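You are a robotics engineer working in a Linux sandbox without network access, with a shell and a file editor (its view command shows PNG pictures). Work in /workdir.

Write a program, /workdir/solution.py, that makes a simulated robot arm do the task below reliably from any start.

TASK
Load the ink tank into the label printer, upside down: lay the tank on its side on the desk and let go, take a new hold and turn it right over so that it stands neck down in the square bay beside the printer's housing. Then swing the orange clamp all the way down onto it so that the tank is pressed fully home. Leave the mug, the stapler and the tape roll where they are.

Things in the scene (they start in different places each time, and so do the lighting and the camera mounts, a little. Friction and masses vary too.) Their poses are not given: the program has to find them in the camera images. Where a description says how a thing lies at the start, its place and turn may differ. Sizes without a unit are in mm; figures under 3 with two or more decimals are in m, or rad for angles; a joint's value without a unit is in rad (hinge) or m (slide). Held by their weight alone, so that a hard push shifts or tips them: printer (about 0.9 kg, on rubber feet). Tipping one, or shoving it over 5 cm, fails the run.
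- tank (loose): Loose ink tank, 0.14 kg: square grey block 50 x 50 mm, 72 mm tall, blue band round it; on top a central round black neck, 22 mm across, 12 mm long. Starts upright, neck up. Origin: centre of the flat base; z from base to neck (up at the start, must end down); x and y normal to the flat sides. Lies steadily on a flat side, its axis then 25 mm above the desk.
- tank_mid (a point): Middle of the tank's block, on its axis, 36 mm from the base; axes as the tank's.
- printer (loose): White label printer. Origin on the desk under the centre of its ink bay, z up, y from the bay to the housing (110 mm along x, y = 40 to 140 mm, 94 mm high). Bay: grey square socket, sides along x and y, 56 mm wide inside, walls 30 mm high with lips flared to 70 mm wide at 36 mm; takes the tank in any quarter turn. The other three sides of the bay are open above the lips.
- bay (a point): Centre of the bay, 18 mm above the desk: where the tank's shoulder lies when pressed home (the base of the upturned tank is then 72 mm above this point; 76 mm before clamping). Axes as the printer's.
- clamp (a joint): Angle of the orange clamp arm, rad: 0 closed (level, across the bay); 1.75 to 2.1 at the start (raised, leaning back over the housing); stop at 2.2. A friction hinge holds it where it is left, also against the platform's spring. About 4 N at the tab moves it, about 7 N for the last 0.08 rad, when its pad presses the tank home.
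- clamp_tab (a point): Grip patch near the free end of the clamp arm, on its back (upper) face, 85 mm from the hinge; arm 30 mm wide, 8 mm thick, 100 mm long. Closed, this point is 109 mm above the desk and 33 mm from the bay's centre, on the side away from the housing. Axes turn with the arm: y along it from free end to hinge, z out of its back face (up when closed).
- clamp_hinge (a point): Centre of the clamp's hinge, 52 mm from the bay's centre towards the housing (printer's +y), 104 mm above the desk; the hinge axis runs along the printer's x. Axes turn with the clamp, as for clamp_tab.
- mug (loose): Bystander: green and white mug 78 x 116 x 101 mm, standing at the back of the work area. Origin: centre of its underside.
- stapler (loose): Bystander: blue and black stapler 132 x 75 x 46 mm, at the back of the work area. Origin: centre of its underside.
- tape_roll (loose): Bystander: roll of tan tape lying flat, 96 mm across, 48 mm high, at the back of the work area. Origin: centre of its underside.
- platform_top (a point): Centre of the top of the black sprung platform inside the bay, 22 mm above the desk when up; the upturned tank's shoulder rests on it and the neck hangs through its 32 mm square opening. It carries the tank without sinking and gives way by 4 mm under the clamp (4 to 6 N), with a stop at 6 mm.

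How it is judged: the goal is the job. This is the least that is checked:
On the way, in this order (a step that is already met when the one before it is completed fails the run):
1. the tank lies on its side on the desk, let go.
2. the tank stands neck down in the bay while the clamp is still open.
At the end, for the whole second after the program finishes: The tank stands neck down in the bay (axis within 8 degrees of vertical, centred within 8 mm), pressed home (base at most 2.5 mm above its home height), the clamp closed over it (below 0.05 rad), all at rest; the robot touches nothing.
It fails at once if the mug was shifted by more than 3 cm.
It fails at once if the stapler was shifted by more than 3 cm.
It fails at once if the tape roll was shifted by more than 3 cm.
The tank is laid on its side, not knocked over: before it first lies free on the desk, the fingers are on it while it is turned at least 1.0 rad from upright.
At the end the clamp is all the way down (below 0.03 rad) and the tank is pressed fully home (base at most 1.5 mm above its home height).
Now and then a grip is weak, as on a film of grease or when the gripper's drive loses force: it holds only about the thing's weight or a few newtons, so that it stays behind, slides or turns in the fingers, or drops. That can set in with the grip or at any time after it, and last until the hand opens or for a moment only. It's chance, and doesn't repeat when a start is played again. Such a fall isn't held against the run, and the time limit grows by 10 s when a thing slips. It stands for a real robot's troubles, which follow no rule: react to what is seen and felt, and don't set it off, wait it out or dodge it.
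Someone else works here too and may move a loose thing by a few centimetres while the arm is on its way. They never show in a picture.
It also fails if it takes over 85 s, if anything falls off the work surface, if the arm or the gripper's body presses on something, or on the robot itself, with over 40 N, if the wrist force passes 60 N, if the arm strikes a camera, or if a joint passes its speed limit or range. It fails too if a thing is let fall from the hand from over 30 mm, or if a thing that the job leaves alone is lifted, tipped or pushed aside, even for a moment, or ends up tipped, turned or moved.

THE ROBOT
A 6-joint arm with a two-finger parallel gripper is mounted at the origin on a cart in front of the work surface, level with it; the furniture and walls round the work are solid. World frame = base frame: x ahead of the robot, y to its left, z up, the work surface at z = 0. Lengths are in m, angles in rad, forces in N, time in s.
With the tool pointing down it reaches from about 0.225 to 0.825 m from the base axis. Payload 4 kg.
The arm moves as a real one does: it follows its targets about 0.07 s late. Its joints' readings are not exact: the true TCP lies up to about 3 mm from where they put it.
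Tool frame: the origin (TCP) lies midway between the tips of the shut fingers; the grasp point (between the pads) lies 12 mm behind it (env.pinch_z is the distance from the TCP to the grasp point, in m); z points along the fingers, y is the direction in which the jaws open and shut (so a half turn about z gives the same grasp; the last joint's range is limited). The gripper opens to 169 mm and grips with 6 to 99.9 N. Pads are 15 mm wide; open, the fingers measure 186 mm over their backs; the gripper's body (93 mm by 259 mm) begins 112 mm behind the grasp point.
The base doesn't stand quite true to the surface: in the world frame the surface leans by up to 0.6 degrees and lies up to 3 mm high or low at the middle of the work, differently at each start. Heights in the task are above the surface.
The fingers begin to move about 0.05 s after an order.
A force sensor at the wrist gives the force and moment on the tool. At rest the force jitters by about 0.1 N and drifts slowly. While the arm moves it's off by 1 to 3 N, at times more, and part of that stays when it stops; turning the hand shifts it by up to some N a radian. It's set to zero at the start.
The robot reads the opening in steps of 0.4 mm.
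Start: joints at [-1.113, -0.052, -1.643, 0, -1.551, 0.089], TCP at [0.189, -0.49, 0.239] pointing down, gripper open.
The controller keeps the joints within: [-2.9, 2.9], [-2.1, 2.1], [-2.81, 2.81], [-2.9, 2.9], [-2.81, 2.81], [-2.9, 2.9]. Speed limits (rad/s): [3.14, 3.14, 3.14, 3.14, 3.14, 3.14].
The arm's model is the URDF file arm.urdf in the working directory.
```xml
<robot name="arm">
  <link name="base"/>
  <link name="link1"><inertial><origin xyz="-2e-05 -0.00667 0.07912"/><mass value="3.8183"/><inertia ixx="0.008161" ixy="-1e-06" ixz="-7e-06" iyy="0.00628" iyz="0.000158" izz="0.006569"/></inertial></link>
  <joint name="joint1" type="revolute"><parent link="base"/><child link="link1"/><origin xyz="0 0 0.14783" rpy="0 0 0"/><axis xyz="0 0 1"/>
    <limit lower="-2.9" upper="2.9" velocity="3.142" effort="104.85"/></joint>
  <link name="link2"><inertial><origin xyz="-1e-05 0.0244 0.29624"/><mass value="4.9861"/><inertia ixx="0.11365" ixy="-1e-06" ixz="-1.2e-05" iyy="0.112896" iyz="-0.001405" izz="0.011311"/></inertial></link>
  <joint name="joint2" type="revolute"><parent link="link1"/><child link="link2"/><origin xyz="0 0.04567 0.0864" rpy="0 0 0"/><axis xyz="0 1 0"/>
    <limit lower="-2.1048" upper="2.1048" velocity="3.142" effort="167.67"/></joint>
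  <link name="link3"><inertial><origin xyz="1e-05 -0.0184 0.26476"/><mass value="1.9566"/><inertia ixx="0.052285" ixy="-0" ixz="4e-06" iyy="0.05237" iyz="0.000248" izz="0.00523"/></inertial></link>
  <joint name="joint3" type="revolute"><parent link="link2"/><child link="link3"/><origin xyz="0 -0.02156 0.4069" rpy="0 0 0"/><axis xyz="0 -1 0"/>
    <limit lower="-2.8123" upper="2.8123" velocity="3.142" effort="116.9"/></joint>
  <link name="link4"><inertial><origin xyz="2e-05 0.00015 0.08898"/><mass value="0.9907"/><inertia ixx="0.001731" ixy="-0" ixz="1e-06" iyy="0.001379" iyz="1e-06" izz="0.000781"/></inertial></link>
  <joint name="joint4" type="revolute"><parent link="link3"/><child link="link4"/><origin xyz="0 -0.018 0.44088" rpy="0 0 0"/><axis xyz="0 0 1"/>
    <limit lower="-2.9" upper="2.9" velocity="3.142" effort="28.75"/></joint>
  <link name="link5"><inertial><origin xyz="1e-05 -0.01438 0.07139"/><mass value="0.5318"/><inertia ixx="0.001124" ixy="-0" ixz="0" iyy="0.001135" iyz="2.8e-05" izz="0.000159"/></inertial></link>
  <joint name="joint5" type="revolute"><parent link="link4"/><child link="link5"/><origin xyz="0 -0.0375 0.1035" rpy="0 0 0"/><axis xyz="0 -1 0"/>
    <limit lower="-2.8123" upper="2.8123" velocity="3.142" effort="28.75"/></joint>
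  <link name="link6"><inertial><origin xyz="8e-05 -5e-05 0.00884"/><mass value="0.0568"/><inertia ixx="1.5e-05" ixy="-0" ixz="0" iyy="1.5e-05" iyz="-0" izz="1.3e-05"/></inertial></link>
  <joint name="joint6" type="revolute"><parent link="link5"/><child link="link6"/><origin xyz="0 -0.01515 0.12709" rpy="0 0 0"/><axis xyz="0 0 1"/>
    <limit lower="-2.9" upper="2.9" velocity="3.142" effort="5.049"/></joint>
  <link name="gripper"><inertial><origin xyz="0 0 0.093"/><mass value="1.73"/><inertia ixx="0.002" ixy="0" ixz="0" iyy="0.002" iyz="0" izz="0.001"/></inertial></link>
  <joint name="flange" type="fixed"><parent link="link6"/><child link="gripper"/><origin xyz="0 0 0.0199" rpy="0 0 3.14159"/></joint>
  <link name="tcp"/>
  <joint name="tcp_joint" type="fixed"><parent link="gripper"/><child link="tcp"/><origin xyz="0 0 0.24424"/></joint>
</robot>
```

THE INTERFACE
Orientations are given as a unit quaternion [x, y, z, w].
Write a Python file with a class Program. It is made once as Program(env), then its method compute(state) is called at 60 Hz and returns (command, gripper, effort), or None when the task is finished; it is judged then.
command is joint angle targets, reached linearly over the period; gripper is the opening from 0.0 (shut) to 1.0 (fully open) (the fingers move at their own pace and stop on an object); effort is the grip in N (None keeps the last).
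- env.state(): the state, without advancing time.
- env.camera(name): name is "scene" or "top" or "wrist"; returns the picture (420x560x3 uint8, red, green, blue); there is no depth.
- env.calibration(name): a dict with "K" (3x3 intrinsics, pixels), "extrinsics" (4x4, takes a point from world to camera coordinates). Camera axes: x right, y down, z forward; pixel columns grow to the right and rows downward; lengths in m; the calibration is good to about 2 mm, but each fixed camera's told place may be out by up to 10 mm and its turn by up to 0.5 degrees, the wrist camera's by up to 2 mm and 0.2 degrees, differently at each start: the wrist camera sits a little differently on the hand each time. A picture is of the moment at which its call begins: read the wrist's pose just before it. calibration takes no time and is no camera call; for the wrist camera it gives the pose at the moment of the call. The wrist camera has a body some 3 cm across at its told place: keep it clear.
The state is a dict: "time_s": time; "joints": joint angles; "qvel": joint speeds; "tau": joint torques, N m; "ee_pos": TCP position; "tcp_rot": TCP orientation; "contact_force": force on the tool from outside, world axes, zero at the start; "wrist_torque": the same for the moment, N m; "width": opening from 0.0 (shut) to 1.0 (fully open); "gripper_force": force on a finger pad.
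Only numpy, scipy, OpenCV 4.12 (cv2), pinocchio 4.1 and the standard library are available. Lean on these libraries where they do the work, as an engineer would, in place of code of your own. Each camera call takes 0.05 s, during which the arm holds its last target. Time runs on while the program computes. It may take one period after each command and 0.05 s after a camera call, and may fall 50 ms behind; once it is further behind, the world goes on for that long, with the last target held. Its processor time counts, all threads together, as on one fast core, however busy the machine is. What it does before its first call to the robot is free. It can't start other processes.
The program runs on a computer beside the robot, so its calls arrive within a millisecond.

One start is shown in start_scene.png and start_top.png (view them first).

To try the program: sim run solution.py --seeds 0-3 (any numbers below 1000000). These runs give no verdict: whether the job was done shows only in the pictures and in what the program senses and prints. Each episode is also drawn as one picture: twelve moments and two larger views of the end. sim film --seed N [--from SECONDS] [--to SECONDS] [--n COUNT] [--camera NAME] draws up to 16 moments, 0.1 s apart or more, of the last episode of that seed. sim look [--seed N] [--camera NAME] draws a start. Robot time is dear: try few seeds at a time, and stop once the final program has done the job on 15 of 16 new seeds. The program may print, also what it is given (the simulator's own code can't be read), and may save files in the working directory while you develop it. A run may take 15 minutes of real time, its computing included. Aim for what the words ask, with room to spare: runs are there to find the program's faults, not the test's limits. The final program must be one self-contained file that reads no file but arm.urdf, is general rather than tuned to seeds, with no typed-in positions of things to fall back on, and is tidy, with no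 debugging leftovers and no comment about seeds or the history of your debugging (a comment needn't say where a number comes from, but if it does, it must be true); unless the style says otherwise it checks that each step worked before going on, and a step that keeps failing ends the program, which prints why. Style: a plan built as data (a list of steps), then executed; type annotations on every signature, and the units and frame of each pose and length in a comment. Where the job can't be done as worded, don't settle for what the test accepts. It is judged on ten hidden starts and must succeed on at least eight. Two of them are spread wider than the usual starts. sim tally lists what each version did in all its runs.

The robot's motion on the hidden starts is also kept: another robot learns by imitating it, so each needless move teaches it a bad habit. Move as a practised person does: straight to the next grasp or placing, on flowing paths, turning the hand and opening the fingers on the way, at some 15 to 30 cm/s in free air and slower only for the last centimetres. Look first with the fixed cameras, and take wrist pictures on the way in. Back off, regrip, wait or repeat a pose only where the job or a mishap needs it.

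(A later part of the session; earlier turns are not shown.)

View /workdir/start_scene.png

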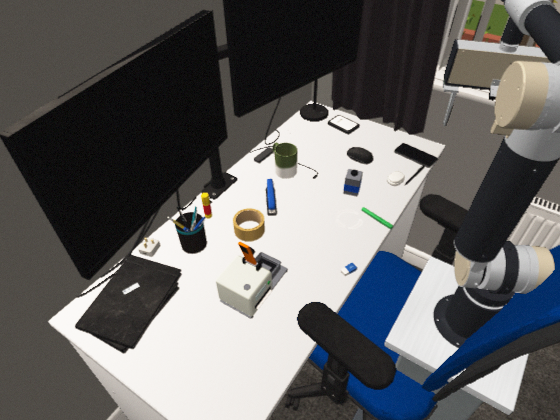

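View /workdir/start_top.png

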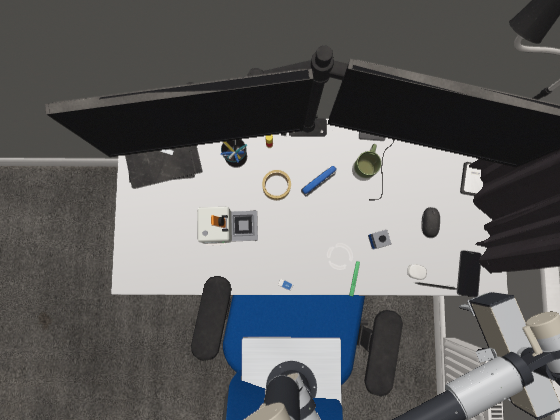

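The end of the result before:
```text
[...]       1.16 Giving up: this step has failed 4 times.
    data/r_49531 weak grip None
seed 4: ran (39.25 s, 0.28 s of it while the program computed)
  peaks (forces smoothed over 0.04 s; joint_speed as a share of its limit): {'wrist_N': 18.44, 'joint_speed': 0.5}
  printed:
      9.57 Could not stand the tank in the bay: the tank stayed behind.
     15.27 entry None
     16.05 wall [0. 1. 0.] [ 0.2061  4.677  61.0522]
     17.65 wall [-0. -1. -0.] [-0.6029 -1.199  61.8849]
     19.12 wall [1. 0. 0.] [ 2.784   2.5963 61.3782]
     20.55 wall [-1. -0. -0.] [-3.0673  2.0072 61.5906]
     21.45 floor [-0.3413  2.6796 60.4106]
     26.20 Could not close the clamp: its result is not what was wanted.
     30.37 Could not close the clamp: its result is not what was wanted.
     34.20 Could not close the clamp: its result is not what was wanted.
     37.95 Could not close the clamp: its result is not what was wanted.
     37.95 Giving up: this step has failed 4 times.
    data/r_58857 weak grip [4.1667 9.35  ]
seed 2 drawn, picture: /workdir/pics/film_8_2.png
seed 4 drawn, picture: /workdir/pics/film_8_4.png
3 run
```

```bash
cd /workdir; head -62 data/r_52645.txt; head -3 data/r_49531.txt; head -56 data/r_58857.txt; cat > dev/t4.py <<'E'
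exec(open('dev/u.py').read())
I=[]
for k in (52645,58857):
    L=load(k);P=L['pics'];T=np.array(L['ticks'])
    m=(T[:,0]<14)&(T[:,22]>0);print(T[m][::8,[0,8]].round(1).T)
    for d in P:
        if d['n']=='wrist' and d['st']['width']<.05 and d['hand'][2,3]<.18:
            I.append(draw(mk(d),[(CLAMP.at(clamp_pose(d['printer'],0)),[],0),(PRINTER.at(d['printer']),[],0)],(310,210),160,560));break
I.append(draw(mk(load(49531)['pics'][0]),[],(300,220),200,560))
sheet(I,3)
E
python dev/t4.py
```

View /workdir/pics/m.png

```text
  0.10 track 32ms printer 0.87 [576.3 134.4  -0. ] rpy[  0.   0. -12.] d=[-2.2 -0.9 -0. ]
  0.28 find_tank 119ms 0.90 [ 523.3 -248.2   36.1] rpy[ 0.  -0.  78.9]
  0.35 track 70ms printer 0.83 [558.9 148.7  -0. ] rpy[  0.    0.  -11.9] d=[-17.4  14.3   0. ]
  0.35 track 6ms tank 0.91 [ 506.1 -225.2   36.1] rpy[ 0.  -0.  80.7] d=[-17.3  23.    0. ]
  0.40 see_clamp 28ms [0.79] 1.940
  0.42 choose 8ms [ 515. -237.   36.] head -101 tilt -30 lean 0 gaps clutter 0.053 furn 0.029 prn 0.326
  2.03 track 12ms tank 0.90 [ 528.4 -256.    33.1] rpy[ 0.  -0.  79.4] d=[ 13.7 -19.3  -3. ]
  2.52 track 16ms tank 0.92 [ 528.9 -255.2   31.6] rpy[ 0.  -0.  79.6] d=[ 0.5  0.8 -1.5]
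  3.58 see_hold 8ms [0.9] [-0.5  1.  -0.6] g=-150.0 F=40.0
  3.58 choose 16ms [ 449. -109.   34.] head 78 tilt 60 lean 0 gaps clutter 0.033 furn 0.040 prn 0.215
  4.00 see_hold 9ms [0.9] [-0.5  1.  -0.6] g=-150.0 F=40.0
  7.33 see_hold 8ms [0.89] [-0.5  1.  -0.6] g=-150.0 F=40.0
  8.28 halt 0ms [ 449.1 -108.5   20.9] rpy[-179.8  -60.    77.8] F=[-0.   0.   2.3]
  8.48 track 8ms tank 0.92 [ 449.9 -109.8   20. ] rpy[-123.2   89.9  134. ] d=[-0.1 -0.3 -0.7]
  8.53 track 44ms printer 0.85 [559. 149.  -0.] rpy[  0.    0.  -12.2] d=[ 0.  -8.5 -0. ]
  8.53 choose 0ms [ 451. -106.   20.] head 77 tilt -38 lean -0 gaps clutter 0.039 furn 0.136 prn 0.094
  9.75 track 12ms tank 0.98 [ 450.1 -114.6   20.4] rpy[-123.2   89.9  134.1] d=[ 0.2 -4.9  0.4]
 10.90 see_hold 10ms [0.96] [-6.7  1.1 -0.3] g=-52.1 F=40.0
 10.90 choose 2ms [567. 150.  99.] head 78 tilt 52 lean 0 gaps clutter 0.040 furn 0.067 prn 0.021
 11.25 see_hold 32ms [0.59, 0.95, 0.96] [-3.6  1.2  8.3] g=-52.9 F=5.0
 11.25 halt 0ms [ 451.9 -107.4   29.5] rpy[-179.7   36.8   77.6] F=[-0.4  1.5 -1.4]
 11.40 halt 1ms [ 454.6 -105.3   39. ] rpy[-179.9   35.    77.5] F=[-0.2 -0.2  0.2]
 11.40 >>> Could not stand the tank in the bay: the tank stayed behind.
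 11.40 choose 4ms [ 452. -112.   25.] head 77 tilt -38 lean -0 gaps clutter 0.043 furn 0.122 prn 0.100
 11.40 choose 3ms [ 452. -112.   25.] head 77 tilt -38 lean -0 gaps clutter 0.043 furn 0.122 prn 0.100
 13.08 see_hold 8ms [0.95] [0.1 1.3 0.2] g=-51.9 F=40.0
 13.08 choose 4ms [566. 146.  94.] head 78 tilt 52 lean 0 gaps clutter 0.043 furn 0.068 prn 0.025
 13.45 see_hold 8ms [0.96] [0.1 1.3 0.2] g=-51.9 F=40.0
 14.55 track 35ms printer 0.85 [559. 149.  -0.] rpy[  0.    0.  -12.1] d=[ 0.  -8.5 -0. ]
 14.97 see_hold 8ms [0.9] [0.1 1.3 0.2] g=-51.9 F=40.0
 15.06 track 92ms printer 0.65 [570.3 184.8   0.3] rpy[ 0.   0.  -4.7] d=[ 2.7 38.9  0.3]
 15.28 see_hold 8ms [0.89] [0.1 1.3 0.2] g=-51.9 F=40.0
 15.36 track 85ms printer 0.79 [563.9 127.8  -0.4] rpy[  0.    0.  -11.9] d=[ -3.7 -18.1  -0.4]
 17.39 >>> entry None
 18.54 >>> wall [0. 1. 0.] [-0.1778  8.3238 60.7762]
 18.54 halt 0ms [564.2 136.1  60.5] rpy[-179.9  -51.9   78. ] F=[-0.8 -1.1 -0.7]
 19.61 >>> wall [-0. -1. -0.] [-0.5996  2.5181 61.5443]
 19.61 halt 0ms [562.6 130.5  61.2] rpy[-179.9  -52.    78. ] F=[ 0.   1.7 -1.6]
 20.93 >>> wall [1. 0. 0.] [ 3.6868  2.4865 61.5207]
 20.93 halt 0ms [566.8 129.5  61.2] rpy[180.  -51.9  78.1] F=[-1.8  3.1 -0.1]
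 22.18 >>> wall [-1. -0. -0.] [-2.0707  2.4276 61.4421]
 22.18 halt 0ms [561.1 130.7  61.1] rpy[180.  -51.9  78.1] F=[ 2.3  1.8 -1.4]
 23.34 halt 0ms [563.8 130.1  54.5] rpy[180. -52.  78.] F=[-0.7 -0.   2.6]
 23.34 >>> floor [ 0.656   2.4359 54.7772]
 23.91 track 12ms tank 0.92 [564.6 129.9  53.5] rpy[180.   -0.   78.3] d=[-0.4 -0.1 -0.9]
 23.91 choose 8ms [585. 245. 182.] head -102 tilt 0 lean -21 gaps clutter 1.000 furn 0.050 prn 0.020
 27.54 track 50ms printer 0.86 [565.8 128.8  -6.7] rpy[  0.    0.  -11.4] d=[ 1.8  1.  -6.3]
 29.77 halt 0ms [558.  106.2 120.8] rpy[-159.2    0.2 -101.4] F=[-5.5  4.6 16.3]
 30.52 see_clamp 24ms [0.0] 2.000
 30.52 halt 0ms [556.8 104.7 170.2] rpy[-159.4   -0.1 -101.5] F=[-0.2 -0.3  0.5]
 30.52 >>> Could not close the clamp: its result is not what was wanted.
 30.52 choose 8ms [586. 251. 172.] head -101 tilt 0 lean -21 gaps clutter 0.163 furn 0.048 prn 0.020
 31.44 track 44ms printer 0.75 [565.8 127.   -5.2] rpy[  0.    0.  -11.7] d=[ 0.  -1.7  1.4]
 33.77 halt 0ms [557.5 104.1 120.7] rpy[-159.2   -0.1 -101.5] F=[-10.5  -2.2  19.1]
 34.52 see_clamp 24ms [0.0] 2.200
 34.52 halt 0ms [557.  104.3 170.5] rpy[-159.3   -0.  -101.6] F=[-0.  -0.2  0.4]
 34.52 >>> Could not close the clamp: its result is not what was wanted.
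 34.52 choose 8ms [590. 263. 159.] head -102 tilt -0 lean -21 gaps clutter 0.148 furn 0.043 prn 0.018
 35.46 track 36ms printer 0.77 [565.7 126.2  -4.4] rpy[  0.    0.  -11.6] d=[-0.1 -0.9  0.8]
 37.94 halt 0ms [557.4 103.3 120.8] rpy[-159.2   -0.  -101.5] F=[-8.3 -1.8 15.8]
 38.69 see_clamp 27ms [0.0] 2.200
 38.69 halt 0ms [556.9 103.4 170.6] rpy[-159.3   -0.  -101.6] F=[-0.   0.1  0.3]
  0.18 track 90ms printer 0.52 [522.  69.   0.] rpy[ 0.  -0.  17.4] d=[-13.8   1.2   0. ]
  0.32 find_tank 116ms 0.78 [ 545.6 -270.5   36.1] rpy[ 0.  -0.  15.9]
  0.32 halt 0ms [ 191.2 -488.8  249.8] rpy[-179.8    0.   -68.7] F=[ 0.1 -0.   0.2]
  0.10 track 37ms printer 0.74 [522.7 103.9   0. ] rpy[  0.    0.  -12.8] d=[-2.1 -1.7  0. ]
  0.27 find_tank 126ms 0.82 [ 604.3 -163.6   36. ] rpy[ 0.  -0.  30.3]
  0.27 track 26ms printer 0.85 [526.1  95.2   0. ] rpy[  0.    0.  -11.9] d=[ 3.4 -8.7  0. ]
  0.32 track 9ms tank 0.88 [ 612.8 -174.8   36. ] rpy[ 0.  -0.  30.5] d=[  8.5 -11.1  -0. ]
  0.32 see_clamp 29ms [0.81] 1.938
  0.40 choose 4ms [ 609. -169.   36.] head -60 tilt 45 lean 0 gaps clutter 0.031 furn 0.081 prn 0.097
  2.55 track 16ms tank 0.86 [ 613.1 -173.4   37.3] rpy[ 0.  -0.  30.2] d=[ 4.5 -4.2  1.2]
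  3.05 track 16ms tank 0.92 [ 614.1 -172.9   38.1] rpy[ 0.  -0.  30.9] d=[1.  0.5 0.9]
  4.08 see_hold 12ms [0.88] [-1.3  0.6 -0.3] g=135.0 F=39.9
  4.08 choose 24ms [ 451. -111.   33.] head -83 tilt -45 lean 0 gaps clutter 0.028 furn 0.084 prn 0.102
  4.52 see_hold 36ms [0.77, 0.9, 0.9] [-3.   0.9  1.5] g=136.7 F=40.0
  5.82 see_hold 8ms [0.92] [-3.   0.9  1.5] g=136.7 F=40.0
  6.50 halt 0ms [ 450.8 -112.6   25.9] rpy[179.9  46.8 -82.8] F=[ 1.1 -3.2  1.2]
  6.70 track 12ms tank 0.92 [ 450.1 -110.    26.7] rpy[90.  0.  7.] d=[ 0.6 -0.4 -0.3]
  6.75 track 47ms printer 0.89 [526.2  95.1   0. ] rpy[  0.    0.  -12.4] d=[-5.   2.4  0. ]
  6.75 choose 3ms [ 450. -106.   27.] head -83 tilt 45 lean 0 gaps clutter 0.058 furn 0.140 prn 0.051
  7.88 track 16ms tank 0.89 [ 451.8 -114.7   27.1] rpy[90.  0.  7.] d=[ 1.6 -4.7  0.4]
  9.05 see_hold 8ms [0.89] [5.6 0.8 5.1] g=45.1 F=40.0
  9.05 choose 2ms [528.  98. 102.] head -103 tilt -45 lean 0 gaps clutter 0.062 furn 0.115 prn 0.025
  9.42 see_hold 36ms [0.62, 0.88, 0.88] [-0.9  1.  11.6] g=46.9 F=6.0
  9.42 halt 0ms [ 449.3 -109.1   36.7] rpy[179.3 -43.4 -82.9] F=[-0.2  0.6 -1.7]
  9.57 halt 0ms [ 452.  -107.1   46.3] rpy[179.8 -41.4 -83.8] F=[-0.1  0.1 -0.1]
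  9.57 >>> Could not stand the tank in the bay: the tank stayed behind.
  9.57 choose 3ms [ 451. -113.   28.] head -83 tilt 45 lean 0 gaps clutter 0.063 furn 0.135 prn 0.057
  9.57 choose 0ms [ 451. -113.   28.] head -83 tilt 45 lean 0 gaps clutter 0.063 furn 0.135 prn 0.057
 11.23 see_hold 8ms [0.92] [0.1 0.8 0.2] g=44.9 F=40.0
 11.23 choose 0ms [528.  98.  94.] head -103 tilt -45 lean 0 gaps clutter 0.063 furn 0.116 prn 0.025
 11.60 see_hold 8ms [0.91] [0.1 0.8 0.2] g=44.9 F=40.0
 12.63 track 46ms printer 0.90 [526.2  95.1   0. ] rpy[  0.    0.  -12.2] d=[-5.   2.4  0. ]
 13.12 see_hold 8ms [0.93] [0.1 0.8 0.2] g=44.9 F=40.0
 13.12 track 34ms printer 0.95 [525.6 100.4  -1.7] rpy[  0.    0.  -11.4] d=[-1.3  2.1 -1.7]
 13.37 see_hold 9ms [0.91] [0.1 0.8 0.2] g=44.9 F=40.0
 13.37 track 32ms printer 0.85 [526.2 100.8  -1.8] rpy[  0.    0.  -11.6] d=[ 0.5  0.4 -0.1]
 15.27 >>> entry None
 16.05 >>> wall [0. 1. 0.] [ 0.2061  4.677  61.0522]
 16.05 halt 0ms [528.1 105.1  59.5] rpy[ 179.9   44.9 -101.8] F=[-1.3 -2.  -1.2]
 17.65 >>> wall [-0. -1. -0.] [-0.6029 -1.199  61.8849]
 17.65 halt 0ms [526.1  99.5  60.3] rpy[-180.    45.  -101.4] F=[ 0.9  2.5 -1.2]
 19.12 >>> wall [1. 0. 0.] [ 2.784   2.5963 61.3782]
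 19.12 halt 0ms [530.2 102.6  59.8] rpy[ 179.9   44.9 -101.6] F=[-3.3  0.2 -0.6]
 20.55 >>> wall [-1. -0. -0.] [-3.0673  2.0072 61.5906]
 20.55 halt 0ms [524.3 103.2  60. ] rpy[-179.9   44.9 -101.6] F=[ 1.4  0.1 -1.4]
 21.45 halt 0ms [527.1 103.3  58.8] rpy[ 179.6   45.  -102. ] F=[ 0.5 -0.4  2.3]
 21.45 >>> floor [-0.3413  2.6796 60.4106]
 22.02 track 12ms tank 0.92 [526.8 101.7  58.9] rpy[-180.     0.2  -11.9] d=[ 0.4 -1.8  0.3]
 22.02 choose 8ms [550. 217. 179.] head -102 tilt 0 lean 0 gaps clutter 1.000 furn 0.038 prn 0.024
 23.23 track 36ms printer 0.84 [528.3  97.3   0.3] rpy[  0.    0.  -11.9] d=[ 2.2 -3.5  2.1]
 25.45 halt 0ms [523.1  73.1 122.7] rpy[-180.   -0. -102.] F=[-0.8  3.7 12. ]
 26.20 see_clamp 29ms [0.0] 2.100
 26.20 halt 0ms [523.2  72.9 172.6] rpy[-180.   -0. -102.] F=[0.3 0.5 0.7]
 26.20 >>> Could not close the clamp: its result is not what was wanted.
 26.20 choose 8ms [555. 226. 171.] head -102 tilt 0 lean 0 gaps clutter 1.000 furn 0.032 prn 0.022
 27.13 track 35ms printer 0.78 [527.8  94.6   0.3] rpy[  0.    0.  -12.1] d=[-0.5 -2.7  0. ]
 29.62 halt 0ms [523.1  70.5 122.6] rpy[-179.9    0.  -102. ] F=[-4.7 -0.4 17.6]
 30.37 see_clamp 29ms [0.0] 1.700
 30.37 halt 0ms [522.8  70.6 172.6] rpy[-180.   -0. -102.] F=[0.1 0.5 0.4]
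[[ 3.5  3.7  3.8  4.   4.2  4.3  4.4  4.6  4.7  4.8  5.   5.1  5.2  5.4  5.5  5.6  5.8  5.9  6.   6.2  6.3  6.4  6.6  6.7  6.8  7.   7.1  7.2  7.4  7.6  7.7  7.8  8.
   8.1  8.2 11.  11.1 13.1 13.2 13.4 13.6 13.7 13.8 14. ]
 [40.  40.  40.  40.  40.  40.  40.  40.  40.  40.  40.  40.  40.  40.  40.  40.  40.  40.  40.  40.  40.  40.  40.  40.  40.  39.9 40.  40.  40.  40.  40.  40.  40.
  40.  40.  30.   5.1 40.  40.  40.  40.  40.  40.  40. ]]
[[ 4.   4.2  4.4  4.5  4.7  4.8  4.9  5.1  5.2  5.3  5.5  5.6  5.7  5.9  6.   6.2  6.3  6.4  9.1  9.3 11.3 11.4 11.5 11.7 11.8 12.  12.1 12.2 12.4 12.5 12.7 12.8 13.
  13.2 13.3 13.5 13.6 13.7 13.9]
 [39.9  8.4  7.9 40.  40.  40.  40.  40.  40.  40.  40.  40.  40.  40.  40.  40.  40.  40.  16.9  6.  40.  40.  40.  40.  40.  40.  40.  40.  40.  40.  39.9 40.  40.
  40.  40.  40.  40.  40.  40. ]]
```

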